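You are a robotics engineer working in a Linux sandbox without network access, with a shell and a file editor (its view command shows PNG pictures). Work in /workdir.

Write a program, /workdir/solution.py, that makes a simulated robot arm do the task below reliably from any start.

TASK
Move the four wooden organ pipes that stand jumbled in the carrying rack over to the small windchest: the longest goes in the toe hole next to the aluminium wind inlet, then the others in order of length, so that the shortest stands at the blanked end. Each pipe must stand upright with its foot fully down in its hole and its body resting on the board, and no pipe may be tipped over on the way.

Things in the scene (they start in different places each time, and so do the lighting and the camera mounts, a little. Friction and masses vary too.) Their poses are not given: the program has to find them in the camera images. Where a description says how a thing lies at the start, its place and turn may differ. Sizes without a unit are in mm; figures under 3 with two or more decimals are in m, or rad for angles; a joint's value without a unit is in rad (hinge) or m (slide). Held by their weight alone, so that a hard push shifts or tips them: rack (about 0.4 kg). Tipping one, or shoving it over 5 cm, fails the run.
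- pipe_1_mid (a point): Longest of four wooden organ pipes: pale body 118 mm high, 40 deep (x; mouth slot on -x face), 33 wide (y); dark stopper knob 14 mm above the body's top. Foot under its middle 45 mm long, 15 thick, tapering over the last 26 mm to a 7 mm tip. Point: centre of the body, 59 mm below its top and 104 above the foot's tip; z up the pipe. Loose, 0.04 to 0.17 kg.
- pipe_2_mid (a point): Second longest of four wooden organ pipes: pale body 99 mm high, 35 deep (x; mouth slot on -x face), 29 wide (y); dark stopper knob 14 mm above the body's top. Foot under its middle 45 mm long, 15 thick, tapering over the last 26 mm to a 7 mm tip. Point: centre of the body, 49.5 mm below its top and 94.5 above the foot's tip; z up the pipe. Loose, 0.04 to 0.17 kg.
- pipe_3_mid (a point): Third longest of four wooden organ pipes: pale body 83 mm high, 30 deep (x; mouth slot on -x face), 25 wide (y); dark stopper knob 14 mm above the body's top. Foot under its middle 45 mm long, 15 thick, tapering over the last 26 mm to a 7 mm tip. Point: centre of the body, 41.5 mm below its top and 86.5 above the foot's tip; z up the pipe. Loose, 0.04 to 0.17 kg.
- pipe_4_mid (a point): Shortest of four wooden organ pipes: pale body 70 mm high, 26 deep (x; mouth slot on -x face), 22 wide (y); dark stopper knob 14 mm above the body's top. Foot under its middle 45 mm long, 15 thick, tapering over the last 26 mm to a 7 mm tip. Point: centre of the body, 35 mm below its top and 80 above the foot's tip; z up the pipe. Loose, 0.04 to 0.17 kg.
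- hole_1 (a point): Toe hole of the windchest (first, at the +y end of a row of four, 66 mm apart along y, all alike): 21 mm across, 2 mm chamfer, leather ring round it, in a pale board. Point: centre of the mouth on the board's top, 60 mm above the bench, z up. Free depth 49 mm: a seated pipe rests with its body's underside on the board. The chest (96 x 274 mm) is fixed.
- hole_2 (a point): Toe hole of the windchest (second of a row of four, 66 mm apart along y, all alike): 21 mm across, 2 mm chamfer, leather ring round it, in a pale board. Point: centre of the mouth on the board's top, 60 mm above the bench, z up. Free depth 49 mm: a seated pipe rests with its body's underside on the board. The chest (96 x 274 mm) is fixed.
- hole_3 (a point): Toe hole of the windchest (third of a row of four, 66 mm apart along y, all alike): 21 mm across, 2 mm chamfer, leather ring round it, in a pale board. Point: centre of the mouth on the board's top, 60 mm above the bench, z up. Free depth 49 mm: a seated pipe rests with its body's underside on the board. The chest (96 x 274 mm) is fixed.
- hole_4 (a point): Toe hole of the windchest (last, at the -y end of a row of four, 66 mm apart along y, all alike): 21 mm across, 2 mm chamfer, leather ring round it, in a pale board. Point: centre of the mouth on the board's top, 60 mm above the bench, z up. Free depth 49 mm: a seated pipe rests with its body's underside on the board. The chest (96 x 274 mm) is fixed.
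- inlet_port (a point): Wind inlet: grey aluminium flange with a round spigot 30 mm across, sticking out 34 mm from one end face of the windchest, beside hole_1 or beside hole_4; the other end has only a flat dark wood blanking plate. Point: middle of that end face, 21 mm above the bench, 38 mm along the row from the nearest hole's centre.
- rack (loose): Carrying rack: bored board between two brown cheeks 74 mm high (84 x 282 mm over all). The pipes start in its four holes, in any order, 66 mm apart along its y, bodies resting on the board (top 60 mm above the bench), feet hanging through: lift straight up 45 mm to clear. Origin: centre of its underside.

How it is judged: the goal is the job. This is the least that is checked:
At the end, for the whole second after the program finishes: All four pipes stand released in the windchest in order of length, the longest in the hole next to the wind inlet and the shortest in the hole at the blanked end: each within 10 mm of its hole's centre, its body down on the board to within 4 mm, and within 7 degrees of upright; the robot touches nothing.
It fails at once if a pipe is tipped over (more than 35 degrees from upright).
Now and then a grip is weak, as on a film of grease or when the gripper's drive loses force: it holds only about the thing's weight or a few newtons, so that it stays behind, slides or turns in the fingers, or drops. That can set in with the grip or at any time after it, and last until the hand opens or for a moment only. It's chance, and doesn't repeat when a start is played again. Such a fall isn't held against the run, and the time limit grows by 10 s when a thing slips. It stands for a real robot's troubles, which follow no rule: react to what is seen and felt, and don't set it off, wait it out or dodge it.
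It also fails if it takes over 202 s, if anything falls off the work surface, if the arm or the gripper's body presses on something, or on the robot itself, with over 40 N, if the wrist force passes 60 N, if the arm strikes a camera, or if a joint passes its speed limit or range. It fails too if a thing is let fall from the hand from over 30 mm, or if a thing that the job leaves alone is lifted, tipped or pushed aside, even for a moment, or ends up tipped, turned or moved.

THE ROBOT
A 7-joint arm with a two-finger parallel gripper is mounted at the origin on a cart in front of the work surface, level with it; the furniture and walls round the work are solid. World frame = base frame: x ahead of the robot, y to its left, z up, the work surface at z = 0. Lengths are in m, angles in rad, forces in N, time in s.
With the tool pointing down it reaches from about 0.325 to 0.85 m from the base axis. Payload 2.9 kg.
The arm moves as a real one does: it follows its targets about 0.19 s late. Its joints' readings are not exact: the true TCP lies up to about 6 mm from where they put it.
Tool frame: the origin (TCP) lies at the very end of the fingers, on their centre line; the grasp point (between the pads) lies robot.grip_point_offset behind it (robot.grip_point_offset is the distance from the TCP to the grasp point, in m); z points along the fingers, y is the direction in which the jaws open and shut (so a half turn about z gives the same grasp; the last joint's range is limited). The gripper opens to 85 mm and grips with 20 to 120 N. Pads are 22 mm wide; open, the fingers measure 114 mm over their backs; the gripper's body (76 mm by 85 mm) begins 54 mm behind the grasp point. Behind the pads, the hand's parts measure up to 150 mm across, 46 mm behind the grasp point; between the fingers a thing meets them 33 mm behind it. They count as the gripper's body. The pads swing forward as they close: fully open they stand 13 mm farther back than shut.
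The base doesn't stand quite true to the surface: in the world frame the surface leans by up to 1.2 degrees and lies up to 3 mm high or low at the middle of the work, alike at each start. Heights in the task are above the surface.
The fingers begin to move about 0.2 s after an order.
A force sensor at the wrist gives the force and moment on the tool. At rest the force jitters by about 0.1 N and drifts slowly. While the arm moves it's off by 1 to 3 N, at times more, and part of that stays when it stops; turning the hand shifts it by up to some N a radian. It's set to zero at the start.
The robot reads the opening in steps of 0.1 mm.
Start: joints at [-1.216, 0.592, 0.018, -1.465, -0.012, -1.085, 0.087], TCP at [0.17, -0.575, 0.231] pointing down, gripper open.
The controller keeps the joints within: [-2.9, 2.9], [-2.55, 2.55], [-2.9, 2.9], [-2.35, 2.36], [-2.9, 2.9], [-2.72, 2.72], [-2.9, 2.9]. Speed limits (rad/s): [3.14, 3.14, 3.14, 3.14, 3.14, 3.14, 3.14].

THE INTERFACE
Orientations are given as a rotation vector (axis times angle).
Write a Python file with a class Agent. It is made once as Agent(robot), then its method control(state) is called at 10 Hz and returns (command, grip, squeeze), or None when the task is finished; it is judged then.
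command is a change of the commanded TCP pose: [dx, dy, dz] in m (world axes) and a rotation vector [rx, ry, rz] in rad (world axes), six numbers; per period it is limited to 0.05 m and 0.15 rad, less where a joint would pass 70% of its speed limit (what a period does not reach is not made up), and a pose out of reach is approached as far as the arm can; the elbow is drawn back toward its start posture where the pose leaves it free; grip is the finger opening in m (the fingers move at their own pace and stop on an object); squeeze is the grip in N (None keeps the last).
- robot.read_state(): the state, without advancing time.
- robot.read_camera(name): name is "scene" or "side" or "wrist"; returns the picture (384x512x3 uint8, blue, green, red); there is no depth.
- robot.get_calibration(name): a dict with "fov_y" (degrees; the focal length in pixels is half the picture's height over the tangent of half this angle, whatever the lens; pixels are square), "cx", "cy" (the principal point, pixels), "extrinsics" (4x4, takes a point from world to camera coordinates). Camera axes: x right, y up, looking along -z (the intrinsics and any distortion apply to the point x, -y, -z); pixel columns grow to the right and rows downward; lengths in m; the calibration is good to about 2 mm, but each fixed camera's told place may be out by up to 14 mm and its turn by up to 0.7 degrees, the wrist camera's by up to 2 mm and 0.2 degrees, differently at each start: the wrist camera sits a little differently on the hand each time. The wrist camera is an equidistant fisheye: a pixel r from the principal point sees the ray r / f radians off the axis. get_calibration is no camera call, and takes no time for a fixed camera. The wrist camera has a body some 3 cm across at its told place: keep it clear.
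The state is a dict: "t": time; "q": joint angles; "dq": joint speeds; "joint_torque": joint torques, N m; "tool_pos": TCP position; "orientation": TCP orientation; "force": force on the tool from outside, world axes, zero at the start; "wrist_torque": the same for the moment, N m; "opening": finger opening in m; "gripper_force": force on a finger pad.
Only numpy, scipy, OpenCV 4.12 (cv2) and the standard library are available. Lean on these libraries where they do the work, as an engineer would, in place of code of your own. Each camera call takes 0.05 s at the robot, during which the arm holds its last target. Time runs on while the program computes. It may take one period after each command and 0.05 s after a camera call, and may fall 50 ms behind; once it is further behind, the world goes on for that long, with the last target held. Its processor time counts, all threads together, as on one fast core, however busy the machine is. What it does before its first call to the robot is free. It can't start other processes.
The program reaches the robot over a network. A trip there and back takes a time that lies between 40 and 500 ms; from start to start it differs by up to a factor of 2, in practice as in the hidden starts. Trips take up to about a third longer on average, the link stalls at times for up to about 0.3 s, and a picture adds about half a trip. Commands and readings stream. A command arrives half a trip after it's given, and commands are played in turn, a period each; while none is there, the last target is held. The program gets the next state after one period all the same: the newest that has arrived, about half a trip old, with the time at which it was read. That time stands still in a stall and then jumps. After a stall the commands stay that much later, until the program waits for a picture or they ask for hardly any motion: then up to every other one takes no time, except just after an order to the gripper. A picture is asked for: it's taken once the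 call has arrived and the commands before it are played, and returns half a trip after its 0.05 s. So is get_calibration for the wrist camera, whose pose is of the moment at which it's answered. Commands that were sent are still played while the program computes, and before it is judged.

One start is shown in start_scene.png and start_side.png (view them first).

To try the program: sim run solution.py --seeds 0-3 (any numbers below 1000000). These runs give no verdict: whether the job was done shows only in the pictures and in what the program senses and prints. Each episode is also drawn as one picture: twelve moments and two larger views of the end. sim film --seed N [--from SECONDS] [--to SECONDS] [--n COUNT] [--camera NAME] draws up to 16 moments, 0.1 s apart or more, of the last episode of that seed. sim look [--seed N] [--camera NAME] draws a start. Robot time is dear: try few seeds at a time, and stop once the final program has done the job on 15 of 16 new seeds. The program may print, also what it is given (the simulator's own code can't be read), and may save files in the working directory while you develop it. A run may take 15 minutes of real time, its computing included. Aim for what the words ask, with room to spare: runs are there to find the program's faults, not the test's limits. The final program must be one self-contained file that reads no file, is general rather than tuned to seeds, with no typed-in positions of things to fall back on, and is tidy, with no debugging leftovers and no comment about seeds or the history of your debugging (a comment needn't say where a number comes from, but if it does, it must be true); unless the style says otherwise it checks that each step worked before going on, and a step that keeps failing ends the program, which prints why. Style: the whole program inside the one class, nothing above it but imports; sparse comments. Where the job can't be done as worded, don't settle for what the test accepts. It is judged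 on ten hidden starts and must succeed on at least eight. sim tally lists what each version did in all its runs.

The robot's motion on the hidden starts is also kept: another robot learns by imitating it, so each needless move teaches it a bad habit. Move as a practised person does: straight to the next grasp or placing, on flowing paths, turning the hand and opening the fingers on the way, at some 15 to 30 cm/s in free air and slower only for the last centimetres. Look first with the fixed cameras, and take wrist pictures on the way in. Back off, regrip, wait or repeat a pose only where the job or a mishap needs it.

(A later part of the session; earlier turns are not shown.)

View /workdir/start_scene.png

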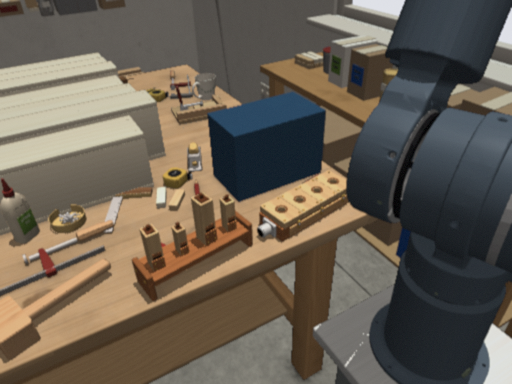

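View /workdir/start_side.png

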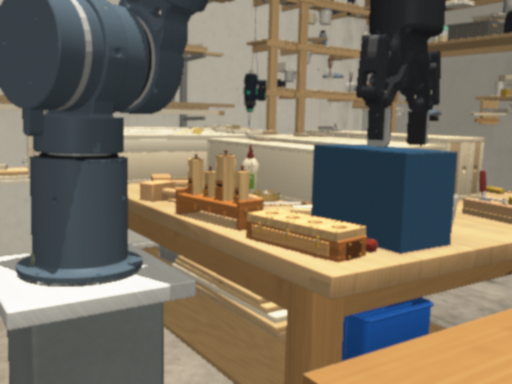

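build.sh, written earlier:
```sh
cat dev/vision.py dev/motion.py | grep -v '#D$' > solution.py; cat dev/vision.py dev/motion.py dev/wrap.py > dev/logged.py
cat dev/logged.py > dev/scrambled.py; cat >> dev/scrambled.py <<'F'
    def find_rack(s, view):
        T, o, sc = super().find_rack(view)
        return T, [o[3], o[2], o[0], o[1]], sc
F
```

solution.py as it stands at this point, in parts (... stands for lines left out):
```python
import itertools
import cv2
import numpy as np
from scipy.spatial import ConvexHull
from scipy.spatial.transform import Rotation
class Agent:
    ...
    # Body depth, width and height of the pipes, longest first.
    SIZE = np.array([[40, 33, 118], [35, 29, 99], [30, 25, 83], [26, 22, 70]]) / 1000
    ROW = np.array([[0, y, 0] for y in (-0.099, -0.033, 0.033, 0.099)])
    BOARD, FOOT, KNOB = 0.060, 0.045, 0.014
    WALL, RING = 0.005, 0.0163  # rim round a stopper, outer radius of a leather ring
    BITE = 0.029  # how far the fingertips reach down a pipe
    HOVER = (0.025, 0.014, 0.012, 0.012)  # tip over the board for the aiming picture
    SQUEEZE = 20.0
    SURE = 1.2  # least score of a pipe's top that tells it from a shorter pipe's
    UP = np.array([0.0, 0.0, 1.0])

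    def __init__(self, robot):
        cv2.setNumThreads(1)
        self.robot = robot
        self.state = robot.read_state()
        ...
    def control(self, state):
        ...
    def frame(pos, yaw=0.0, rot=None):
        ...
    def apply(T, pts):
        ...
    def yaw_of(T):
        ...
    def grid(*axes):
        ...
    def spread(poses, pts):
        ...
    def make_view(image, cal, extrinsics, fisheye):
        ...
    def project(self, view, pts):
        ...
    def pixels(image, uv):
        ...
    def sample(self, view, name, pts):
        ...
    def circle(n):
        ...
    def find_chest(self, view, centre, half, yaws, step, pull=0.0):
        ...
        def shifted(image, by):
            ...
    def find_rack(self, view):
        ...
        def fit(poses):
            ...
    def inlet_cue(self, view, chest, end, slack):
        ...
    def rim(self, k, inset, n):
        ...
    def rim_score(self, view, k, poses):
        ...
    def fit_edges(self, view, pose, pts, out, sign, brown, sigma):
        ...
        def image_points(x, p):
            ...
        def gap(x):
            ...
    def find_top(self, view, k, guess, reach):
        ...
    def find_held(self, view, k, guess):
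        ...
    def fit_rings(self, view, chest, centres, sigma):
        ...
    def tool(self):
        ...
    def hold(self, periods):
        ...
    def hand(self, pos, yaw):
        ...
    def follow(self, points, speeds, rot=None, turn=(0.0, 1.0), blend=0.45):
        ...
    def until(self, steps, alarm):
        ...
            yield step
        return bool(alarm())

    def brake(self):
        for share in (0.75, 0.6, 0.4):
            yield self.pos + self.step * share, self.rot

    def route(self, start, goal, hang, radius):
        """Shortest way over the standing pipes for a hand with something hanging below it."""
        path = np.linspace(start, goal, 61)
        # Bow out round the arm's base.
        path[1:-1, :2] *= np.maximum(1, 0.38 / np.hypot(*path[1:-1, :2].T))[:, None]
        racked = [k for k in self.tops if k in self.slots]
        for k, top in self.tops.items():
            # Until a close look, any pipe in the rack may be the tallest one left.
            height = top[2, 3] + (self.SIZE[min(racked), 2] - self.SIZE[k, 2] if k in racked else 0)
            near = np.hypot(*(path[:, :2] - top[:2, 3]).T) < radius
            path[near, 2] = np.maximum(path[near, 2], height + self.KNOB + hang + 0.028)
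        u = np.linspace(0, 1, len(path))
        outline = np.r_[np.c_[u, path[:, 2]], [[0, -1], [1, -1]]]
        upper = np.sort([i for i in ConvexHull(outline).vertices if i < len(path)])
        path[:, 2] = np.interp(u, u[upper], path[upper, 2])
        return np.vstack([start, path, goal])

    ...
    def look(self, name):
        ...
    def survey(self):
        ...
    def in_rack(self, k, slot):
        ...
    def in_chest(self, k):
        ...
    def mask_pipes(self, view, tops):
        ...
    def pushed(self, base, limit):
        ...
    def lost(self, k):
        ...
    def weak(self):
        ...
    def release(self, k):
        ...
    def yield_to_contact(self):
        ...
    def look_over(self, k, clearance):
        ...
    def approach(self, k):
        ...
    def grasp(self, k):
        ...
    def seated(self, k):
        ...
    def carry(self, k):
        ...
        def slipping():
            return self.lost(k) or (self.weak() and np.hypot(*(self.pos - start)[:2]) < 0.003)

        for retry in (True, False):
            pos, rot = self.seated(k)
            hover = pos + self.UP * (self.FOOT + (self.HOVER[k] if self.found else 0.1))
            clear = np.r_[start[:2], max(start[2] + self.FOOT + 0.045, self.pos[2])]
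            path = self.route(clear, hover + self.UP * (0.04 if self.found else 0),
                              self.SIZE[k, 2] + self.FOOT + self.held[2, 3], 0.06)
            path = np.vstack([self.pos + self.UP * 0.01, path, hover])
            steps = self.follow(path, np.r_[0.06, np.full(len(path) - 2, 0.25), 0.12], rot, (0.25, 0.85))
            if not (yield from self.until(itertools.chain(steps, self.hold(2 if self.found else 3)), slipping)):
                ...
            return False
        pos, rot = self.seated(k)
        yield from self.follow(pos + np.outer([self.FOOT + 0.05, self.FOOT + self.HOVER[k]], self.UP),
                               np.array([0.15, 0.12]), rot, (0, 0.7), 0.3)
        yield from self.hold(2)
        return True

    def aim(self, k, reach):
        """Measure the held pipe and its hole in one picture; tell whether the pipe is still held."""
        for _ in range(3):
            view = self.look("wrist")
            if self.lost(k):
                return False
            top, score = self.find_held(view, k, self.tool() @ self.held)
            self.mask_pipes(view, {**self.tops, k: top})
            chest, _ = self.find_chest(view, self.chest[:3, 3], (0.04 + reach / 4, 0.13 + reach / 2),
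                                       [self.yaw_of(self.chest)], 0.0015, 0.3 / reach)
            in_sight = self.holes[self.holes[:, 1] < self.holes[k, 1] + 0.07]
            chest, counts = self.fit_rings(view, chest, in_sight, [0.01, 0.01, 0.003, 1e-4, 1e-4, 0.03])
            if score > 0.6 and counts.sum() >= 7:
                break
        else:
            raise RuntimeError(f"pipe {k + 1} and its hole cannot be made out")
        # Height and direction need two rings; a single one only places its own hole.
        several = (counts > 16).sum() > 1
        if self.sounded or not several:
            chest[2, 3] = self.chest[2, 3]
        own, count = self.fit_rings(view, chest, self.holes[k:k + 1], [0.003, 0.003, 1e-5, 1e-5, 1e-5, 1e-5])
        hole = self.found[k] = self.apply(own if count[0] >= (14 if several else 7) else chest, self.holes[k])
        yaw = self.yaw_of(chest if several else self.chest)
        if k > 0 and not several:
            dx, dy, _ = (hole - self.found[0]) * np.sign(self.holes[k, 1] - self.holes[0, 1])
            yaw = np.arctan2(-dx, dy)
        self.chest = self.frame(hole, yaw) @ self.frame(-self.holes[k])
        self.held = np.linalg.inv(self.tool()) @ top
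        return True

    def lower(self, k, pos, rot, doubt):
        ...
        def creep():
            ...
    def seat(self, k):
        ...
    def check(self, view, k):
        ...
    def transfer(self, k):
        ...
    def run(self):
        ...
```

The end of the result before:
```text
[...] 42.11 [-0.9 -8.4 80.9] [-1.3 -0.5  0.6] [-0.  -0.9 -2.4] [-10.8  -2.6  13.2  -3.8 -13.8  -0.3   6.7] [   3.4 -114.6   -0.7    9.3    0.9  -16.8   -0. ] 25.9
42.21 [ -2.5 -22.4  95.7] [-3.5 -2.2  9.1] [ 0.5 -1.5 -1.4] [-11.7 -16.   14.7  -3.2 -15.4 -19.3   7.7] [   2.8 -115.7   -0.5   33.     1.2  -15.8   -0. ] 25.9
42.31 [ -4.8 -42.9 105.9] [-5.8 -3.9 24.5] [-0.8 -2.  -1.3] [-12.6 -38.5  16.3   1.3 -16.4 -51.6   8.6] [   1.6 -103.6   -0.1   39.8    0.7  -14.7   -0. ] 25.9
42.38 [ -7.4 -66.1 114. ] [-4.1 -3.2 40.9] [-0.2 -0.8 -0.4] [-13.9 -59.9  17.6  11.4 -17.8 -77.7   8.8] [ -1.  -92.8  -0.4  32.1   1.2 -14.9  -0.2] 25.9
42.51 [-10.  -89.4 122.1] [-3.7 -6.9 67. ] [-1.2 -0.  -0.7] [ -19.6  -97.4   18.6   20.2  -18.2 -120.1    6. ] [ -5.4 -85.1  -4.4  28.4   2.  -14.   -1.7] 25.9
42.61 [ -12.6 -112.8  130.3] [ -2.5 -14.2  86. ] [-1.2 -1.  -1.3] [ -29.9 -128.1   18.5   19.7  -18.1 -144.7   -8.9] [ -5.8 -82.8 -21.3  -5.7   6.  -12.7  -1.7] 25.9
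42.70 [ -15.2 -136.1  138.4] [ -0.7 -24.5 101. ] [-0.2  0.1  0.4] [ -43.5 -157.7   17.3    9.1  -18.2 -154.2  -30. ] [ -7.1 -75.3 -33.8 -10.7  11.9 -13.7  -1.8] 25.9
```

```bash
cd /workdir && cp solution.py dev/v12.py && sh dev/build.sh && cp dev/logged.py dev/p2.py && cat >> dev/p2.py <<'E'
    def run(s):
        s.survey()
        s.grip = s.SIZE[0, 0] + 0.03
        yield from s.approach(0)
        yield from s.grasp(0)
        yield from s.carry(0)
        base = s.pos + s.UP * 0.02
        yield from s.follow([base + s.UP * 0.07], 0.2)
        s.marks = []
        for hs, vs, bl in [([.025, .07], [.05, .25], .45), ([.003, .025, .07], [.012, .06, .25], .45), ([.004, .025, .07], [.008, .05, .25], .3),
                           ([.003, .01, .03, .07], [.01, .035, .08, .2], .3), ([.03, .07], [.025, .25], .45), ([.003, .07], [.008, .12], .45)]:
            yield from s.follow(base + np.outer([.01, 0], s.UP), np.array([.15, .06]), blend=.3)
            yield from s.hold(6)
            print('mark', len(s.log))
            yield from s.follow(base + np.outer(hs, s.UP), np.array(vs), blend=bl)
            yield from s.hold(2)
        yield from s.hold(5)
E
sim run dev/p2.py --seeds 215
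```

```text
seed 215: ran (31.98 s, 0.19 s of it while the program computed)
  peaks (forces smoothed over 0.04 s; joint_speed as a share of its limit): {'wrist_N': 2.46, 'joint_speed': 0.27}
  printed:
    survey 0.88 0.67 1.00 [1 3 2 0] [0.468 0.288 0.06 ] [ 0.452 -0.108  0.06 ]
    data/run_019.pkl
    top 0 0 [-0.0055  0.0053 -0.0019] z 0.0581 yaw 0.08 score 1.70
    grip 0.0397 23.6 [ 1.3801 -0.0394  0.7487] [0.0009 0.0008 0.0282]
    ALARM 5.9333 0.039889 6.377902999520302 [0.     0.     0.0019]
    after alarm 1.0 0.039889 4.605560973286629 [-0.0022 -0.003  -0.0023]
       lower False short -0.0053 [-0.9 -0.3  0.8] [-0.01  0.31 -0.01] gf 5 t 9.7
    mark 111
    mark 140
    mark 170
    mark 202
    mark 232
    mark 268
seed 215 drawn, picture: /workdir/pics/film_40_215.png
1 run
```

```bash
cd /workdir && cat > dev/t9.py <<'E'
import sys,pickle,numpy as np
from scipy.spatial.transform import Rotation as R
np.set_printoptions(precision=1,suppress=True,linewidth=220)
P,L=pickle.load(open('data/run_019.pkl','rb'))
X=np.array([s['tool_pos'] for s,_,_ in L]);C=np.array([p for _,p,_ in L]);T=np.array([s['t'] for s,_,_ in L])
Z=np.array([R.from_rotvec(s['orientation']).apply([0,0,1]) for s,_,_ in L]);q=np.array([s['q'] for s,_,_ in L]);tq=np.array([s['joint_torque'] for s,_,_ in L])
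for m in (111,140,170,202,232,268):
  print('--',C[m-1]*1e3,(X[m+2]-C[m-1])*1e3)
  for j in range(m,min(m+27,len(L))):
    d=(X[j]-X[m+2])*1e3; f=d+(Z[j]-Z[m+2])*90
    if d[2]>55:break
    print('%.1f cmd %.1f'%(T[j]-T[m],(C[j,2]-C[m-1,2])*1e3),d,f[:2],(q[j]-q[m+2])[[1,3,5]]*1e3,tq[j][[1,3,5]])
E
python3 dev/t9.py
```

```text
-- [ 446.3 -136.1  162.5] [-1.1 -0.5  0.6]
0.0 cmd 0.2 [ 0.2 -0.2  0.5] [ 0.3 -0.2] [-1.   0.2 -0.3] [-23.5   2.4   6.9]
0.1 cmd 1.4 [ 0.1 -0.1  0.2] [ 0.1 -0.1] [-0.5  0.  -0.1] [-24.3   2.4   6.9]
0.2 cmd 3.9 [0. 0. 0.] [0. 0.] [0. 0. 0.] [-24.6   2.4   6.9]
0.3 cmd 7.7 [-0.   0.1 -0.1] [-0.1  0.1] [0.2 0.  0. ] [-24.7   2.6   6.8]
0.4 cmd 12.3 [-0.   0.1 -0.1] [-0.1  0.1] [0.3 0.  0. ] [-28.9   3.7   6.1]
0.5 cmd 17.2 [-0.   0.1 -0.1] [-0.1  0.1] [0.3 0.  0. ] [-44.1   7.1   3.5]
0.6 cmd 25.1 [-0.   0.1 -0.1] [-0.1  0.1] [0.3 0.  0. ] [-82.6  16.   -3.7]
0.7 cmd 37.8 [-1.1  0.4 -0.1] [-1.4  0.5] [ 0.2  0.2 -3.5] [-129.1   30.2   -8.9]
0.8 cmd 51.6 [-4.8  1.6  1.3] [-5.9  2. ] [ -3.   -0.2 -15.4] [-132.4   40.5   -6.8]
0.9 cmd 63.2 [-2.7  1.9  8.4] [-3.3  2.4] [-14.3   7.4 -29.7] [-118.3   36.1   -7.8]
0.9 cmd 69.1 [-2.7  1.9  8.4] [-3.3  2.4] [-14.3   7.4 -29.7] [-118.3   36.1   -7.8]
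0.9 cmd 70.0 [-2.7  1.9  8.4] [-3.3  2.4] [-14.3   7.4 -29.7] [-118.3   36.1   -7.8]
1.2 cmd 70.0 [-0.3  0.1 40.9] [-0.3  0.3] [ -62.5   41.3 -103.7] [-93.5  34.7  -6.2]
1.3 cmd 70.0 [ 1.2 -0.1 50.5] [ 1.7 -0. ] [ -76.8   50.9 -122. ] [-86.3  35.5  -7.8]
-- [ 446.3 -136.1  162.5] [-1.1 -0.5  0.6]
0.0 cmd 0.0 [ 0.2 -0.2  0.5] [ 0.3 -0.2] [-1.   0.2 -0.3] [-23.3   2.4   6.9]
0.1 cmd 0.3 [ 0.1 -0.1  0.2] [ 0.1 -0.1] [-0.5  0.1 -0.1] [-24.2   2.4   6.9]
0.2 cmd 1.0 [0. 0. 0.] [0. 0.] [0. 0. 0.] [-24.6   2.4   6.9]
0.3 cmd 2.4 [-0.   0.  -0.1] [-0.1  0.1] [ 0.3 -0.   0. ] [-24.5   2.4   6.9]
0.4 cmd 5.3 [-0.1  0.1 -0.2] [-0.1  0.1] [ 0.4 -0.   0. ] [-24.7   2.6   6.8]
0.5 cmd 9.4 [-0.1  0.1 -0.2] [-0.1  0.1] [ 0.4 -0.   0. ] [-27.8   3.6   6.2]
0.6 cmd 14.9 [-0.1  0.1 -0.2] [-0.1  0.1] [ 0.4 -0.   0. ] [-36.7   5.7   4.5]
0.7 cmd 23.3 [-0.1  0.1 -0.2] [-0.1  0.1] [ 0.4 -0.   0. ] [-57.6  10.6   0.6]
0.8 cmd 36.4 [-0.1  0.1 -0.2] [-0.1  0.1] [ 0.4 -0.   0. ] [-98.4  20.1  -7.3]
0.9 cmd 50.8 [-2.8  1.   0.1] [-3.5  1.2] [-0.3 -0.1 -8.3] [-133.5   35.9   -7.7]
1.0 cmd 62.8 [-5.1  1.8  2.8] [-6.2  2.3] [ -5.6   1.1 -20. ] [-131.8   40.9   -7. ]
1.1 cmd 69.1 [-1.6  2.1 13.3] [-2.   2.7] [-21.8  13.  -40.5] [-123.5   36.8   -8.4]
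1.2 cmd 70.0 [-1.2  0.5 24.8] [-1.4  0.9] [-39.   24.5 -66.5] [-122.1   38.8   -8.3]
1.3 cmd 70.0 [-0.6  0.2 37.4] [-0.7  0.4] [-57.5  37.4 -95.7] [-110.5   37.9   -7.8]
1.4 cmd 70.0 [ 0.   0.4 52. ] [0.2 0.6] [ -79.    53.1 -130.1] [-94.5  36.8  -7.2]
-- [ 446.3 -136.1  162.5] [-1.1 -0.5  0.6]
0.0 cmd 0.1 [ 0.2 -0.2  0.5] [ 0.3 -0.2] [-1.   0.2 -0.3] [-23.3   2.4   6.9]
0.1 cmd 0.4 [ 0.1 -0.1  0.2] [ 0.1 -0.1] [-0.4  0.1 -0.1] [-24.3   2.4   6.9]
0.2 cmd 1.0 [0. 0. 0.] [0. 0.] [0. 0. 0.] [-24.6   2.4   6.9]
0.3 cmd 1.8 [-0.1  0.1 -0.1] [-0.1  0.1] [ 0.3 -0.   0. ] [-24.5   2.4   6.9]
0.4 cmd 2.5 [-0.1  0.1 -0.2] [-0.1  0.1] [ 0.4 -0.   0. ] [-24.8   2.7   6.8]
0.5 cmd 3.4 [-0.1  0.1 -0.2] [-0.1  0.1] [ 0.4 -0.   0. ] [-28.5   3.7   6.1]
0.6 cmd 5.3 [-0.1  0.1 -0.2] [-0.1  0.1] [ 0.4 -0.   0.1] [-36.1   5.6   4.5]
0.7 cmd 8.9 [-0.1  0.1 -0.2] [-0.1  0.1] [ 0.4 -0.   0. ] [-44.2   7.7   2.7]
0.8 cmd 13.5 [-0.1  0.1 -0.2] [-0.1  0.1] [ 0.4 -0.   0. ] [-60.4  12.1  -1. ]
0.9 cmd 18.2 [-0.1  0.1 -0.2] [-0.1  0.1] [ 0.4 -0.   0. ] [-82.5  17.7  -5.9]
1.0 cmd 25.1 [-0.7  0.3 -0.2] [-0.9  0.4] [ 0.4  0.1 -2. ] [-115.2   25.5   -8.2]
1.1 cmd 39.4 [-4.1  1.4  0.8] [-5.1  1.7] [ -1.8  -0.2 -12.8] [-129.1   39.3   -7.1]
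1.2 cmd 57.4 [-2.9  1.6  5.8] [-3.6  2.1] [-10.1   4.7 -22.9] [-117.2   36.3   -7.3]
1.3 cmd 68.0 [-0.7  1.6 12.2] [-0.9  2.1] [-20.1  11.6 -34.5] [-110.5   34.9   -7.6]
1.4 cmd 70.0 [-0.9  0.5 18.1] [-1.  1.] [-29.1  17.3 -48.1] [-120.3   38.    -8.3]
1.5 cmd 70.0 [-1.3  0.3 28.1] [-1.5  0.6] [-43.5  27.9 -74.6] [-134.2   40.9   -8.8]
1.6 cmd 70.0 [-0.7  0.6 42.4] [-0.9  0.8] [ -64.3   43.7 -110.1] [-114.5   38.4   -7.8]
-- [ 446.3 -136.1  162.5] [-1.1 -0.5  0.6]
0.0 cmd 0.1 [ 0.3 -0.2  0.6] [ 0.3 -0.2] [-1.1  0.3 -0.4] [-23.2   2.4   6.9]
0.1 cmd 0.5 [ 0.1 -0.1  0.2] [ 0.1 -0.1] [-0.4  0.1 -0.1] [-24.3   2.4   6.9]
0.2 cmd 1.4 [0. 0. 0.] [0. 0.] [0. 0. 0.] [-24.6   2.4   6.9]
0.3 cmd 2.5 [-0.   0.  -0.1] [-0.1  0.1] [ 0.2 -0.   0.1] [-24.6   2.4   6.9]
0.4 cmd 4.5 [-0.   0.1 -0.2] [-0.1  0.1] [ 0.3 -0.   0. ] [-25.3   2.7   6.7]
0.5 cmd 7.6 [-0.   0.1 -0.2] [-0.1  0.1] [ 0.3 -0.   0. ] [-30.4   4.    5.8]
0.6 cmd 12.7 [-0.   0.1 -0.2] [-0.1  0.1] [ 0.3 -0.   0. ] [-41.1   6.6   3.7]
0.7 cmd 19.6 [-0.   0.1 -0.2] [-0.1  0.1] [ 0.3 -0.   0. ] [-59.4  11.   -0.1]
0.8 cmd 29.0 [-0.   0.1 -0.2] [-0.1  0.1] [ 0.3 -0.   0. ] [-91.6  18.6  -6.5]
0.9 cmd 43.1 [-1.6  0.6 -0.1] [-2.   0.7] [ 0.2  0.1 -4.7] [-128.    30.    -8.1]
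1.0 cmd 59.2 [-4.9  1.7  2.4] [-6.   2.1] [ -4.9   0.6 -18.2] [-131.1   40.4   -7.1]
1.1 cmd 68.3 [-2.5  1.9  9. ] [-3.1  2.5] [-15.3   8.1 -30.9] [-120.9   36.4   -7.9]
1.2 cmd 70.0 [-0.8  1.5 18.9] [-0.9  2. ] [-30.6  18.4 -51.9] [-119.6   37.3   -8.3]
1.3 cmd 70.0 [-1.   0.1 31.5] [-1.1  0.4] [-48.9  31.  -81.9] [-122.5   39.6   -8.4]
1.4 cmd 70.0 [-0.4  0.4 45.6] [-0.5  0.6] [ -69.6   46.4 -116.3] [-107.1   37.8   -7.5]
-- [ 446.3 -136.1  162.5] [-1.1 -0.5  0.6]
0.0 cmd 0.1 [ 0.3 -0.2  0.6] [ 0.3 -0.2] [-1.1  0.3 -0.4] [-23.3   2.4   6.9]
0.1 cmd 0.7 [ 0.1 -0.1  0.2] [ 0.1 -0.1] [-0.4  0.1 -0.1] [-24.3   2.4   6.9]
0.2 cmd 2.0 [0. 0. 0.] [0. 0.] [0. 0. 0.] [-24.6   2.4   6.9]
0.3 cmd 3.9 [-0.   0.  -0.1] [-0.1  0.1] [ 0.2 -0.   0. ] [-24.6   2.4   6.9]
0.4 cmd 6.3 [-0.1  0.1 -0.2] [-0.1  0.1] [ 0.3 -0.   0. ] [-25.4   2.7   6.7]
0.5 cmd 8.7 [-0.1  0.1 -0.2] [-0.1  0.1] [ 0.3 -0.   0. ] [-33.1   4.5   5.4]
0.6 cmd 11.0 [-0.1  0.1 -0.2] [-0.1  0.1] [ 0.3 -0.   0. ] [-49.7   8.3   2.3]
0.7 cmd 13.4 [-0.1  0.1 -0.2] [-0.1  0.1] [ 0.3 -0.   0. ] [-77.9  15.   -3.5]
0.8 cmd 15.8 [-0.2  0.1 -0.1] [-0.3  0.2] [ 0.3  0.1 -0.6] [-113.8   23.8   -9.1]
0.9 cmd 18.2 [-3.9  1.3  0.6] [-4.8  1.6] [ -1.5  -0.3 -11.9] [-125.1   37.3   -6.5]
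1.0 cmd 20.6 [-3.3  1.5  4.4] [-4.   1.9] [ -8.2   2.7 -19.3] [-112.3   36.4   -7. ]
1.1 cmd 23.0 [-1.1  1.4  8.7] [-1.3  1.8] [-14.8   7.7 -25.7] [-105.4   33.9   -7.1]
1.2 cmd 25.4 [-0.1  1.6 12.4] [-0.1  2. ] [-20.7  11.5 -33.1] [-105.5   34.8   -7.1]
1.3 cmd 30.0 [-0.5  0.3 15.1] [-0.5  0.6] [-24.4  14.  -39.1] [-107.8   35.4   -7. ]
1.4 cmd 40.0 [-0.5 -0.1 17.9] [-0.5  0. ] [-28.4  17.  -45.9] [-108.7   35.5   -7. ]
1.5 cmd 52.1 [-0.3  0.2 20.2] [-0.3  0.3] [-31.7  19.5 -51.6] [-108.6   35.5   -7.1]
1.6 cmd 63.0 [-0.2  0.3 23. ] [-0.2  0.4] [-35.7  22.3 -58.4] [-111.2   36.2   -7.3]
1.7 cmd 69.1 [-0.4  0.4 26.2] [-0.5  0.4] [-40.4  25.7 -67.3] [-121.1   38.1   -8. ]
1.8 cmd 70.0 [-0.7  0.4 31.6] [-1.   0.5] [-48.2  31.7 -82.3] [-127.6   39.5   -8.2]
1.9 cmd 70.0 [-0.4  0.3 42.3] [-0.6  0.3] [ -63.8   43.4 -108.6] [-117.1   38.8   -7.9]
2.0 cmd 70.0 [ 0.1  0.1 52.2] [0.2 0.1] [ -78.2   54.  -131.2] [-102.2   37.3   -7.3]
-- [ 446.3 -136.1  162.5] [-1.1 -0.5  0.6]
0.0 cmd 0.0 [ 0.2 -0.2  0.5] [ 0.3 -0.2] [-1.   0.2 -0.3] [-23.3   2.4   6.9]
0.1 cmd 0.2 [ 0.1 -0.1  0.2] [ 0.1 -0.1] [-0.4  0.1 -0.1] [-24.3   2.4   6.9]
0.2 cmd 0.7 [0. 0. 0.] [0. 0.] [0. 0. 0.] [-24.6   2.4   6.9]
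0.3 cmd 1.4 [-0.   0.  -0.1] [-0.1  0.1] [ 0.3 -0.   0. ] [-24.5   2.4   6.9]
0.4 cmd 3.0 [-0.1  0.1 -0.2] [-0.1  0.1] [ 0.4 -0.   0. ] [-24.6   2.6   6.8]
0.5 cmd 7.4 [-0.1  0.1 -0.2] [-0.1  0.1] [ 0.4 -0.   0. ] [-26.7   3.2   6.4]
0.6 cmd 15.1 [-0.1  0.1 -0.2] [-0.1  0.1] [ 0.4 -0.   0. ] [-32.    4.6   5.3]
0.7 cmd 25.9 [-0.1  0.1 -0.2] [-0.1  0.1] [ 0.4 -0.   0. ] [-40.5   6.7   3.6]
0.8 cmd 37.7 [-0.1  0.1 -0.2] [-0.1  0.1] [ 0.4 -0.   0. ] [-70.7  13.6  -1.8]
0.9 cmd 49.5 [-0.4  0.2 -0.2] [-0.6  0.3] [ 0.4  0.1 -1.3] [-128.6   27.9   -9.8]
1.0 cmd 59.6 [-5.3  1.8  1.7] [-6.5  2.3] [ -3.7   0.2 -18. ] [-145.    42.6   -7.5]
1.1 cmd 66.3 [-3.   2.5 12.4] [-3.7  3.2] [-20.4  11.9 -42. ] [-127.6   37.6   -8.2]
1.2 cmd 69.5 [-0.9  0.7 25.9] [-1.1  1.1] [-40.8  25.7 -69.2] [-110.9   36.5   -8. ]
1.3 cmd 70.0 [-0.3 -0.  39.2] [-0.2  0.2] [-60.6  38.8 -98.7] [-101.    37.3   -7.6]
1.4 cmd 70.0 [ 0.1  0.2 50.8] [0.3 0.3] [ -77.3   51.6 -126.6] [-95.7  36.8  -7.2]
```

```bash
cd /workdir && cp dev/logged.py dev/p2.py && cat >> dev/p2.py <<'E'
    def lean(s, steps, A, knots, tilt):
        z0 = s.pos[2]; out = np.r_[s.pos[:2], 0] / np.hypot(*s.pos[:2])
        for pos, rot in steps:
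            a = np.interp(pos[2] - z0, knots, [0, A, A, 0])
            yield pos + out * a * 0.31, Rotation.from_rotvec(np.cross(out, s.UP) * a * tilt) * rot
    def run(s):
        s.survey()
        for _ in range(3):
            s.grip = s.SIZE[0, 0] + 0.03
            yield from s.approach(0)
            yield from s.grasp(0)
            if (yield from s.carry(0)): break
            s.tops[0] = s.in_rack(0, s.slots[0])
        base = s.pos
        yield from s.follow([base + s.UP * 0.06], 0.2)
        for A, knots, tilt in [(0, [0, .004, .01, .02], 1), (.008, [0, .004, .01, .02], 1), (.013, [0, .005, .01, .02], 1), (.011, [0, .004, .013, .028], 1),
                               (.012, [0, .004, .01, .02], 0), (.010, [0, .004, .007, .016], 1)]:
            yield from s.follow(base + np.outer([.01, 0], s.UP), np.array([.15, .06]), blend=.3)
            yield from s.hold(6)
            print('mark', len(s.log))
            yield from s.lean(s.follow(base + np.outer([.025, .06], s.UP), np.array([.05, .25])), A, knots, tilt)
            yield from s.hold(2)
        yield from s.hold(5)
E
sim run dev/p2.py --seeds 215 | tee /tmp/o.txt; M=$(grep mark /tmp/o.txt | awk '{printf "%s,",$2}'); sed -i "s/run_019/run_020/; s/for m in (.*):/for m in ($M):/; s/if d\[2\]>55:break/if d[2]>45:break\n    if j<m+5: continue/" dev/t9.py; python3 dev/t9.py
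```

```text
seed 215: ran (30.67 s, 0.19 s of it while the program computed)
  peaks (forces smoothed over 0.04 s; joint_speed as a share of its limit): {'wrist_N': 9.04, 'joint_speed': 0.27}
  printed:
    survey 0.88 0.67 1.00 [1 3 2 0] [0.468 0.288 0.06 ] [ 0.452 -0.108  0.06 ]
    data/run_020.pkl
    top 0 0 [-0.0055  0.0053 -0.0019] z 0.0581 yaw 0.08 score 1.70
    grip 0.0397 23.6 [ 1.3801 -0.0394  0.7487] [0.0009 0.0008 0.0282]
    held [-0.0021 -0.0027 -0.0012] 0.03 1.0 chest [-0.0132 -0.0622 -0.0015] dyaw 0.052 [32 32 26  3]
       hole [0.4496 0.3247 0.0566] [32] move [-0.0156 -0.0633 -0.1457]
    mark 118
    mark 146
    mark 174
    mark 202
    mark 230
    mark 258
seed 215 drawn, picture: /workdir/pics/film_41_215.png
1 run
-- [453.5 319.9 216.7] [-1.6 -0.7  0.2]
0.5 cmd 19.2 [-0.4 -0.4 -0.2] [-0.4 -0.4] [0.7 0.  0. ] [-40.2  24.2   3.7]
0.6 cmd 29.2 [-0.5 -0.4 -0.2] [-0.5 -0.5] [ 0.7 -0.   0. ] [-48.   31.4   1. ]
0.7 cmd 41.4 [-0.5 -0.4 -0.2] [-0.6 -0.5] [ 0.7  0.  -0. ] [-72.1  43.2  -5.3]
0.8 cmd 52.3 [0.1 0.1 0.8] [0.1 0.1] [ 0.9  3.5 -2.9] [-105.9   41.7   -8.7]
0.9 cmd 58.9 [-0.5 -0.5  3.8] [-1.  -0.8] [  0.1  11.3 -17.8] [-139.7   39.9   -7.1]
1.0 cmd 60.0 [-0.3 -0.3 10.4] [-0.7 -0.6] [ -7.5  19.  -31.9] [-134.9   42.    -7.9]
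1.1 cmd 60.0 [-0.1 -0.  19.7] [-0.3 -0.2] [-18.6  28.7 -50.2] [-128.6   43.2   -8.1]
1.2 cmd 60.0 [ 0.1  0.2 31.4] [0.1 0.2] [-31.9  42.1 -74.4] [-121.1   42.5   -7.8]
1.3 cmd 59.0 [ 0.4  0.5 43.6] [0.5 0.6] [ -45.    57.2 -100.3] [-110.9   40.4   -7.2]
-- [453.5 319.9 216.7] [-1.2 -0.4  0.5]
0.5 cmd 19.2 [-0.1 -0.2 -0.1] [-0.1 -0.2] [ 0.3  0.  -0. ] [-48.6  13.6   6.5]
0.6 cmd 29.2 [-0.1 -0.3 -0. ] [-0.1 -0.3] [ 0.3  0.  -0. ] [-76.8  23.1   4.7]
0.7 cmd 41.4 [-0.1 -0.4  0. ] [-0.1 -0.4] [ 0.3  0.  -0. ] [-117.3   38.9   -2. ]
0.8 cmd 52.3 [0.2 0.  1.7] [ 0.2 -0. ] [-0.8  3.6 -4.8] [-143.3   44.    -9.3]
0.9 cmd 58.9 [-0.2 -0.2  9.6] [-0.3 -0.3] [ -9.3  13.6 -25.1] [-132.2   41.1   -7.4]
1.0 cmd 60.0 [-0.2 -0.  19.4] [-0.3 -0. ] [-20.7  24.7 -46.3] [-127.7   42.7   -8.1]
1.1 cmd 60.0 [-0.4  0.  30. ] [-0.4  0.1] [-32.6  37.1 -69.9] [-122.2   42.6   -7.8]
1.2 cmd 60.0 [-0.4  0.2 42.3] [-0.4  0.4] [-45.7  52.4 -96.6] [-112.6   40.7   -7.2]
-- [453.5 319.9 216.7] [-1.1 -0.4  0.5]
0.5 cmd 19.2 [ 0. -0. -0.] [ 0.1 -0. ] [ 0.2 -0.   0.4] [-50.4  11.    6.9]
0.6 cmd 29.2 [0.2 0.  0. ] [0.3 0.1] [0.2 0.  1.1] [-76.9  18.    6.6]
0.7 cmd 41.4 [ 0.2 -0.   0. ] [ 0.3 -0. ] [ 0.2 -0.   1. ] [-126.7   34.9    1.1]
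0.8 cmd 52.3 [0.6 0.4 1.4] [0.9 0.5] [-1.5  1.4 -0.2] [-141.9   46.2  -10.2]
0.9 cmd 58.9 [0.3 0.3 9.5] [0.3 0.3] [-10.3  11.6 -20.9] [-131.4   41.3   -7.4]
1.0 cmd 60.0 [-0.2  0.1 18.5] [-0.2  0.1] [-20.4  22.4 -42.6] [-127.7   42.3   -7.9]
1.1 cmd 60.0 [-0.5  0.1 31. ] [-0.5  0.2] [-34.4  37.3 -71.1] [-121.9   42.4   -7.8]
1.2 cmd 60.0 [-0.6  0.2 43.2] [-0.6  0.5] [-47.4  52.6 -98.1] [-112.    40.4   -7.2]
-- [453.5 319.9 216.7] [-1.1 -0.4  0.5]
0.5 cmd 19.2 [ 0.1  0.  -0. ] [0.1 0. ] [0.2 0.  0.5] [-51.   10.5   6.9]
0.6 cmd 29.2 [0.3 0.1 0. ] [0.3 0.1] [0.1 0.  1. ] [-80.7  18.4   6.2]
0.7 cmd 41.4 [0.2 0.  0. ] [0.3 0.1] [0.1 0.  1. ] [-127.6   34.4    0.1]
0.8 cmd 52.3 [0.6 0.4 1.3] [0.7 0.5] [-1.7  1.1 -0.2] [-142.3   46.1   -9.7]
0.9 cmd 58.9 [0.8 0.7 8.6] [1.  0.9] [ -9.7  10.  -16.3] [-132.1   41.7   -7.8]
1.0 cmd 60.0 [ 0.3  0.6 18.5] [0.5 0.8] [-20.9  21.8 -40.1] [-127.    42.3   -8.1]
1.1 cmd 60.0 [-0.4  0.3 29. ] [-0.4  0.4] [-32.5  34.4 -65.6] [-123.2   42.5   -7.7]
1.2 cmd 60.0 [-0.6  0.3 42.2] [-0.6  0.5] [-46.6  51.  -95.6] [-113.3   40.7   -7.2]
-- [453.5 319.9 216.7] [-1.1 -0.4  0.5]
0.5 cmd 19.2 [-0.1 -0.  -0.2] [-0.1 -0.1] [ 0.4 -0.   0. ] [-33.   24.7   2. ]
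0.6 cmd 29.2 [-0.1 -0.  -0.3] [-0.1 -0.1] [ 0.6  0.1 -0.1] [-37.2  45.   -6. ]
0.7 cmd 41.4 [1.2 1.2 2.3] [1.2 1.1] [ 0.6  8.5 -8.3] [-73.2  39.3  -7.6]
0.8 cmd 52.3 [1.  1.1 4.9] [0.6 0.7] [  0.6  16.5 -21.5] [-134.8   36.8   -7.2]
0.9 cmd 58.9 [-0.7 -0.2  7.8] [-1.5 -0.8] [ -3.   19.2 -33.2] [-151.8   42.8   -7.9]
1.0 cmd 60.0 [-1.4 -0.6 16.1] [-2.1 -1.1] [-14.9  24.8 -48.6] [-135.5   44.6   -8.1]
1.1 cmd 60.0 [-1.  -0.1 30.2] [-1.3 -0.1] [-32.6  38.3 -73.8] [-118.3   42.5   -7.8]
1.2 cmd 60.0 [-1.   1.3 43.2] [-1.   1.5] [-47.4  53.  -99.4] [-107.3   40.2   -7.2]
-- [453.5 319.9 216.7] [-1.2 -0.4  0.5]
0.5 cmd 19.2 [ 0.  -0.  -0.1] [ 0.1 -0. ] [ 0.1 -0.   0.3] [-49.2  10.1   6.9]
0.6 cmd 29.2 [ 0.1 -0.  -0. ] [ 0.1 -0. ] [ 0.1 -0.   0.5] [-77.5  17.7   6.1]
0.7 cmd 41.4 [ 0.1 -0.  -0. ] [ 0.2 -0. ] [ 0.1 -0.   0.5] [-126.6   35.4   -2.2]
0.8 cmd 52.3 [-0.5 -0.4  1.4] [-0.6 -0.5] [-1.5  1.7 -4.7] [-142.6   45.6   -9.5]
0.9 cmd 58.9 [-1.  -0.8  8.7] [-1.3 -1. ] [ -9.4  10.8 -24.1] [-132.6   41.6   -7.1]
1.0 cmd 60.0 [-0.6 -0.1 19.4] [-0.8 -0.1] [-21.7  23.3 -46.2] [-127.3   42.4   -8.2]
1.1 cmd 60.0 [-0.8 -0.  31. ] [-0.9  0.1] [-34.7  37.  -71.9] [-121.7   42.5   -7.7]
1.2 cmd 60.0 [-0.8  0.2 42.2] [-0.9  0.4] [-46.7  50.9 -96.3] [-112.9   40.7   -7.3]
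```

```bash
cd /workdir && cat > dev/t10.py <<'E'
import sys;sys.path.insert(0,'dev');sys.path.insert(0,'.')
from show import *
from solution import *
np.set_printoptions(precision=1,suppress=True,linewidth=170)
A=Agent.__new__(Agent);out=[]
for n in list(range(0,19))+[20]:
  P,L=pickle.load(open(f'data/run_{int(n):03d}.pkl','rb'))
  for p in P:
    if not p['fish'] or 0 in p['tops'] or p['st']['tool_pos'][2]<.25 or p['chest'] is None: continue
    w=A.make_view(p['im'],p['cal'],p['ex'],True);A.state=p['st']
    T,s=A.find_held(w,0,A.tool()@p['held']);A.mask_pipes(w,{**p['tops'],0:T})
    c=p['chest'];y=A.yaw_of(c)
    end=1 if (np.linalg.inv(c)@np.r_[p['st']['tool_pos'],1])[1]>0 else -1
    res=[]
    for sl in (-1,0,1):
      g=A.apply(c,[0,sl*.066,0])
      ch,sc=A.find_chest(w,g,(.09,.2),[y],.0015,6)
      ch2,cnt=A.fit_rings(w,ch,A.ROW,[.01,.01,.003,1e-4,1e-4,.03])
      d=ch[:3,3]-g
      res.append('%s %.2f %s'%((ch[:3,3]-c[:3,3])[:2]*1e3,sc+6*np.hypot(*d[:2]),cnt))
    print(n,end,' | '.join(res))
    if n in (20,18,17,1): out.append(cv2.resize(p['im'][:280,140:370],None,fx=2,fy=2,interpolation=cv2.INTER_CUBIC))
    break
mosaic(out,4)
E
python3 dev/t10.py; cat dev/show.py; cat dev/t3.py | head -40
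```

```text
0 1 [  9.9 -54.1] 0.66 [ 4 27 31 32] | [ 1.5 13. ] 0.70 [27 31 32 19] | [-5.4 78.6] 0.62 [31 32 19  0]
1 1 [  9.9 -54.1] 0.67 [ 4 27 31 32] | [ 1.5 13. ] 0.71 [27 31 32 19] | [-5.4 78.6] 0.63 [31 32 18  0]
2 -1 [  1.4 -75.3] 0.29 [ 1 32  0  0] | [ 6.  -6.5] 0.43 [32  0  0  0] | [12.1 62.3] 0.33 [ 0  0  0 11]
3 1 [-18.3 -66.6] 0.59 [ 6 19 17 13] | [-4.5 -2. ] 0.75 [19 19 13 26] | [ 9.3 61.1] 0.67 [21 12 26  0]
4 -1 [ -1.7 -74.4] 0.23 [ 1 32  0  0] | [16.5 -6.5] 0.43 [32  0  0  0] | [18.2 62.9] 0.22 [0 0 0 6]
5 -1 [  1.4 -73.8] 0.31 [ 2 32  0  0] | [ 6. -5.] 0.43 [32  0  0  0] | [12.1 65.3] 0.32 [ 0  0  0 12]
6 -1 [-10.8 -60.6] 0.23 [ 1 26  0  0] | [ 3.  -0.5] 0.39 [28  0  0  0] | [12.3 64.1] 0.19 [0 0 0 9]
7 1 [-17.5 -61.5] 0.74 [ 6 22 32 32] | [-1.5  2.5] 0.88 [22 32 32 31] | [13.  66.5] 0.77 [32 32 31  0]
8 1 [ 11.4 -79.6] 0.66 [ 8 18 32 32] | [  4.5 -14. ] 0.80 [15 32 32 32] | [-3.9 51.6] 0.74 [32 32 32  0]
9 1 [-28.  -67.5] 0.67 [ 5 20 31 31] | [-12.   -3.5] 0.76 [19 31 32 27] | [ 5.5 60.5] 0.68 [31 32 27  0]
10 1 [-27.1 -54.3] 0.63 [ 0 31 24 26] | [-22.5  13. ] 0.77 [31 24 26 25] | [-17.9  80.3] 0.60 [24 26 25  0]
11 1 [ 15.3 -65.1] 0.73 [ 6 23 32 32] | [ 1.5 -0.5] 0.87 [23 32 32 29] | [-13.8  64.1] 0.77 [32 32 30  0]
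12 -1 [-25. -45.] 0.23 [ 1 23  4  0] | [-10.5  16. ] 0.38 [23  4  0  0] | [16.  63.5] 0.17 [0 0 0 1]
13 -1 [  9. -65.] 0.23 [ 1 32  0  0] | [9. 1.] 0.43 [32  0  0  0] | [-7.5 65.5] 0.26 [0 0 0 3]
14 -1 [-12.1 -75.3] 0.33 [ 0 32  0  0] | [-6.  -6.5] 0.43 [32  0  0  0] | [ 6.1 65.3] 0.27 [0 0 0 4]
15 1 [  8.4 -55.6] 0.68 [ 0 32 32 32] | [ 1.5 10. ] 0.77 [32 32 32 22] | [-5.4 75.6] 0.60 [32 32 22  0]
16 1 [  8.4 -54.1] 0.69 [ 0 32 31 32] | [ 1.5 11.5] 0.77 [32 31 32 21] | [-5.4 77.1] 0.59 [31 32 21  0]
17 1 [  8.4 -54.1] 0.69 [ 0 32 31 32] | [ 1.5 11.5] 0.77 [32 31 32 20] | [-5.4 77.1] 0.59 [32 32 20  0]
18 1 [ -3.8 -65. ] 0.75 [ 0 29 32 32] | [-1.5  1. ] 0.87 [28 32 32 27] | [ 0.8 67. ] 0.74 [31 32 26  0]
20 1 [-15. -62.] 0.61 [ 3 26 32 32] | [-19.5   4. ] 0.52 [26 32 32 28] | [-19.5  71.5] 0.53 [32 32 29  0]
import pickle,sys,cv2,numpy as np
def mosaic(ims,n=3,name='m1.png'):
    ims=list(ims)
    while len(ims)%n: ims.append(np.zeros_like(ims[0]))
    cv2.imwrite(name,np.vstack([np.hstack(ims[i:i+n]) for i in range(0,len(ims),n)]))
import sys,time;sys.path.insert(0,'dev')
from show import *
from vision import *
np.set_printoptions(precision=1,suppress=True,linewidth=160)
A=Agent();cv2.setNumThreads(1)
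for j in range(3):
    P,L=pickle.load(open(f'data/p1_{j}.pkl','rb'))
    W=[p for p in P[3:] if p['c']=='wrist' and p['k']]
    p=W[1];w=A.make_view(p['im'],p['k'],p['k']['extrinsics'],True)
    xs=np.arange(.53,.66,.001)
    for y in(-.15,-.05):
        b=A.sample(w,'blue',A.grid(xs,[y],[0]));print('box',xs[np.argmax(b>0)]*1e3,end=' ')
    print()
    k=P[0]['k'];v=A.make_view(P[0]['im'],k,k['extrinsics'],False);Rk,o,sr=A.find_rack(v)
    for p in W:
        w=A.make_view(p['im'],p['k'],p['k']['extrinsics'],True)
        for kk in range(4):
            g=Rk@A.frame(A.ROW[o[kk]]+[0,0,A.SIZE[kk,2]]);uv=A.project(w,g[:3,3])
            if 60<uv[1]<200:
                T,s,m=A.find_top(w,kk,g,.03);T[2,3]=.058+A.SIZE[kk,2]
                u=np.arange(-.03,.03,.0001);r=[]
                for ax in(0,1):
                    pts=np.zeros((len(u),3));pts[:,ax]=u;pts[:,1-ax]=A.SIZE[kk,1-ax]/2-.0065
                    gr=np.gradient(A.sample(w,'green',A.apply(T,pts)));gr=cv2.GaussianBlur(gr[:,None],(0,0),4)[:,0];h=A.SIZE[kk,ax]/2
                    def pk(c,sg):
                        m=np.abs(u-c)<.0025;return u[m][np.argmax(sg*gr[m])]
                    r+=[(pk(h,-1)-pk(-h,1))-2*h,h-(pk(h-.0045,1)-pk(-h+.0045,-1))/2]
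                print(kk,np.array(r)*1e3)
```

```bash
cd /workdir && python3 - <<'E'
s=open('dev/motion.py').read()
def rep(a,b):
    global s
    assert s.count(a)==1,a
    s=s.replace(a,b)
rep('''    def route(self, start''','''    def ease_out(self, steps):
        """Hold the wrist back as a lift begins: it breaks loose before the heavier joints and would drag the rack."""
        start, out = self.pos, np.r_[self.pos[:2], 0] / np.hypot(*self.pos[:2])
        risen = 0
        for pos, rot in steps:
            risen = max(risen, pos[2] - start[2])
            lean = np.interp(risen, [0, 0.004, 0.012, 0.024], [0, 0.011, 0.011, 0])
            yield pos + out * lean * self.WRIST, Rotation.from_rotvec(np.cross(out, self.UP) * lean) * rot

    def route(self, start''')
rep('''            path = np.vstack([self.pos + self.UP * 0.01, path, hover])
            steps = self.follow(path, np.r_[0.06, np.full(len(path) - 2, 0.25), 0.12], rot, (0.25, 0.85))
''','''            path = np.vstack([self.pos + self.UP * 0.02, path, hover])
            steps = self.follow(path, np.r_[0.05, np.full(len(path) - 2, 0.25), 0.12], rot, (0.3, 0.87))
            if retry:
                steps = self.ease_out(steps)
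''')
rep("np.hypot(*(self.pos - start)[:2]) < 0.003)","np.hypot(*(self.pos - start)[:2]) < 0.004)")
rep('''            chest, _ = self.find_chest(view, self.chest[:3, 3], (0.04 + reach / 4, 0.13 + reach / 2),
                                       [self.yaw_of(self.chest)], 0.0015, 0.3 / reach)
            in_sight = self.holes[self.holes[:, 1] < self.holes[k, 1] + 0.07]
            chest, counts = self.fit_rings(view, chest, in_sight, [0.01, 0.01, 0.003, 1e-4, 1e-4, 0.03])
''','''            chest, counts = self.match_row(view, k, reach)
''')
rep('''    def aim(self, k, reach):''','''    def match_row(self, view, k, reach):
        """Chest pose from the rings in sight over hole k, and the points matched on each."""
        in_sight = self.holes[self.holes[:, 1] < self.holes[k, 1] + 0.07]
        sigma = [0.01, 0.01, 0.003, 1e-4, 1e-4, 0.03]
        chest, _ = self.find_chest(view, self.chest[:3, 3], (0.04 + reach / 4, 0.13 + reach / 2),
                                   [self.yaw_of(self.chest)], 0.0015, 0.3 / reach)
        chest, counts = self.fit_rings(view, chest, in_sight, sigma)
        if self.found:
            return chest, counts
        # The row also matches one hole along, but then lacks a ring and lies far from the first look's place.
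        pitch = self.ROW[1] - self.ROW[0]
        weights = (1 + (in_sight[:, 1] == self.holes[k, 1])) / 32
        fits = [self.fit_rings(view, chest @ self.frame(n * pitch), in_sight, sigma) for n in (-1, 0, 1)]
        return max(fits, key=lambda fit: fit[1] @ weights - np.linalg.norm((fit[0] - self.chest)[:3, 3]) / pitch[1])

    def aim(self, k, reach):''')
open('dev/motion.py','w').write(s)
s=open('dev/vision.py').read()
rep("    SQUEEZE = 20.0\n","    WRIST = 0.31  # from the wrist's pitch axis to the TCP\n    SQUEEZE = 20.0\n")
open('dev/vision.py','w').write(s)
E
sh dev/build.sh; awk 'length>120' solution.py
cat > dev/t11.py <<'E'
import sys,time;sys.path.insert(0,'dev');sys.path.insert(0,'.')
from show import *
from solution import *
np.set_printoptions(precision=0,suppress=True,linewidth=170)
A=Agent.__new__(Agent);A.found={};cv2.setNumThreads(1)
for n in list(range(1,19))+[20]:
  P,L=pickle.load(open(f'data/run_{int(n):03d}.pkl','rb'))
  for p in P:
    if not p['fish'] or 0 in p['tops'] or p['st']['tool_pos'][2]<.25 or p['chest'] is None: continue
    w=A.make_view(p['im'],p['cal'],p['ex'],True);A.state=p['st']
    T,s=A.find_held(w,0,A.tool()@p['held']);A.mask_pipes(w,{**p['tops'],0:T})
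    c=p['chest']
    end=1 if (np.linalg.inv(c)@np.r_[p['st']['tool_pos'],1])[1]>0 else -1
    A.holes=A.ROW[::-1] if end>0 else A.ROW
    A.chest=c;t=time.time();ch,cnt=A.match_row(w,0,.2);t=time.time()-t;h=A.apply(ch,A.holes[0]);r=[]
    for dy in (-.04,-.03,-.02,.02,.03,.04):
      for da in (-.05,.05):
        A.chest=ch@A.frame([da*.3,dy,0],da);c2,_=A.match_row(w,0,.2);r.append(np.hypot(*(A.apply(c2,A.holes[0])-h)[:2])*1e3)
    print(n,end,(ch-c)[:3,3]*1e3,cnt,np.array(r),'%.3f'%t)
    break
E
python3 dev/t11.py
```

```text
1 1 [ 1. 12. -1.] [20 32 31 27] [66. 66.  0.  0.  0.  0.  0.  0.  0.  0.  0.  0.] 0.034
2 -1 [ 6. -9. -2.] [32  0] [0. 0. 0. 0. 0. 0. 0. 0. 0. 0. 0. 0.] 0.032
3 1 [-5. -2. -3.] [26 12 21 19] [0. 0. 0. 0. 0. 0. 0. 0. 0. 0. 0. 0.] 0.038
4 -1 [ 16. -10.  -2.] [32  0] [0. 0. 0. 0. 0. 0. 0. 0. 0. 0. 0. 0.] 0.035
5 -1 [ 7. -7. -1.] [32  0] [0. 0. 0. 0. 0. 0. 0. 0. 0. 0. 0. 0.] 0.032
6 -1 [4. 3. 0.] [26  0] [0. 0. 0. 0. 0. 0. 0. 0. 0. 0. 0. 0.] 0.036
7 1 [-2.  2.  1.] [31 32 32 22] [0. 0. 0. 0. 0. 0. 0. 0. 0. 0. 0. 0.] 0.033
8 1 [  5. -15.  -2.] [32 32 32 15] [0. 0. 0. 0. 0. 0. 0. 0. 0. 0. 0. 0.] 0.037
9 1 [-12.  -3.  -2.] [27 32 31 19] [0. 0. 0. 0. 0. 0. 0. 0. 0. 0. 0. 0.] 0.040
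10 1 [-24.  14.   3.] [25 26 24 31] [ 0.  0.  0.  0.  0.  0.  0.  0. 66.  0.  0.  0.] 0.033
11 1 [1. 0. 2.] [29 32 32 23] [0. 0. 0. 0. 0. 0. 0. 0. 0. 0. 0. 0.] 0.038
12 -1 [-9. 19. -1.] [23  4] [0. 0. 0. 0. 0. 0. 0. 0. 0. 0. 0. 0.] 0.029
13 -1 [10.  2. -1.] [32  0] [0. 0. 0. 0. 0. 0. 0. 0. 0. 0. 0. 0.] 0.032
14 -1 [-7. -9. -1.] [32  0] [0. 0. 0. 0. 0. 0. 0. 0. 0. 0. 0. 0.] 0.033
15 1 [ 2. 10. -2.] [22 32 32 32] [0. 0. 0. 0. 0. 0. 0. 0. 0. 0. 0. 0.] 0.028
16 1 [ 2. 11. -1.] [21 32 31 32] [0. 0. 0. 0. 0. 0. 0. 0. 0. 0. 0. 0.] 0.048
17 1 [ 2. 11. -1.] [20 32 31 32] [0. 0. 0. 0. 0. 0. 0. 0. 0. 0. 0. 0.] 0.042
18 1 [-1.  2. -2.] [27 32 32 28] [0. 0. 0. 0. 0. 0. 0. 0. 0. 0. 0. 0.] 0.028
20 1 [-17.   4.  -1.] [29 32 32 26] [0. 0. 0. 0. 0. 0. 0. 0. 0. 0. 0. 0.] 0.038
```

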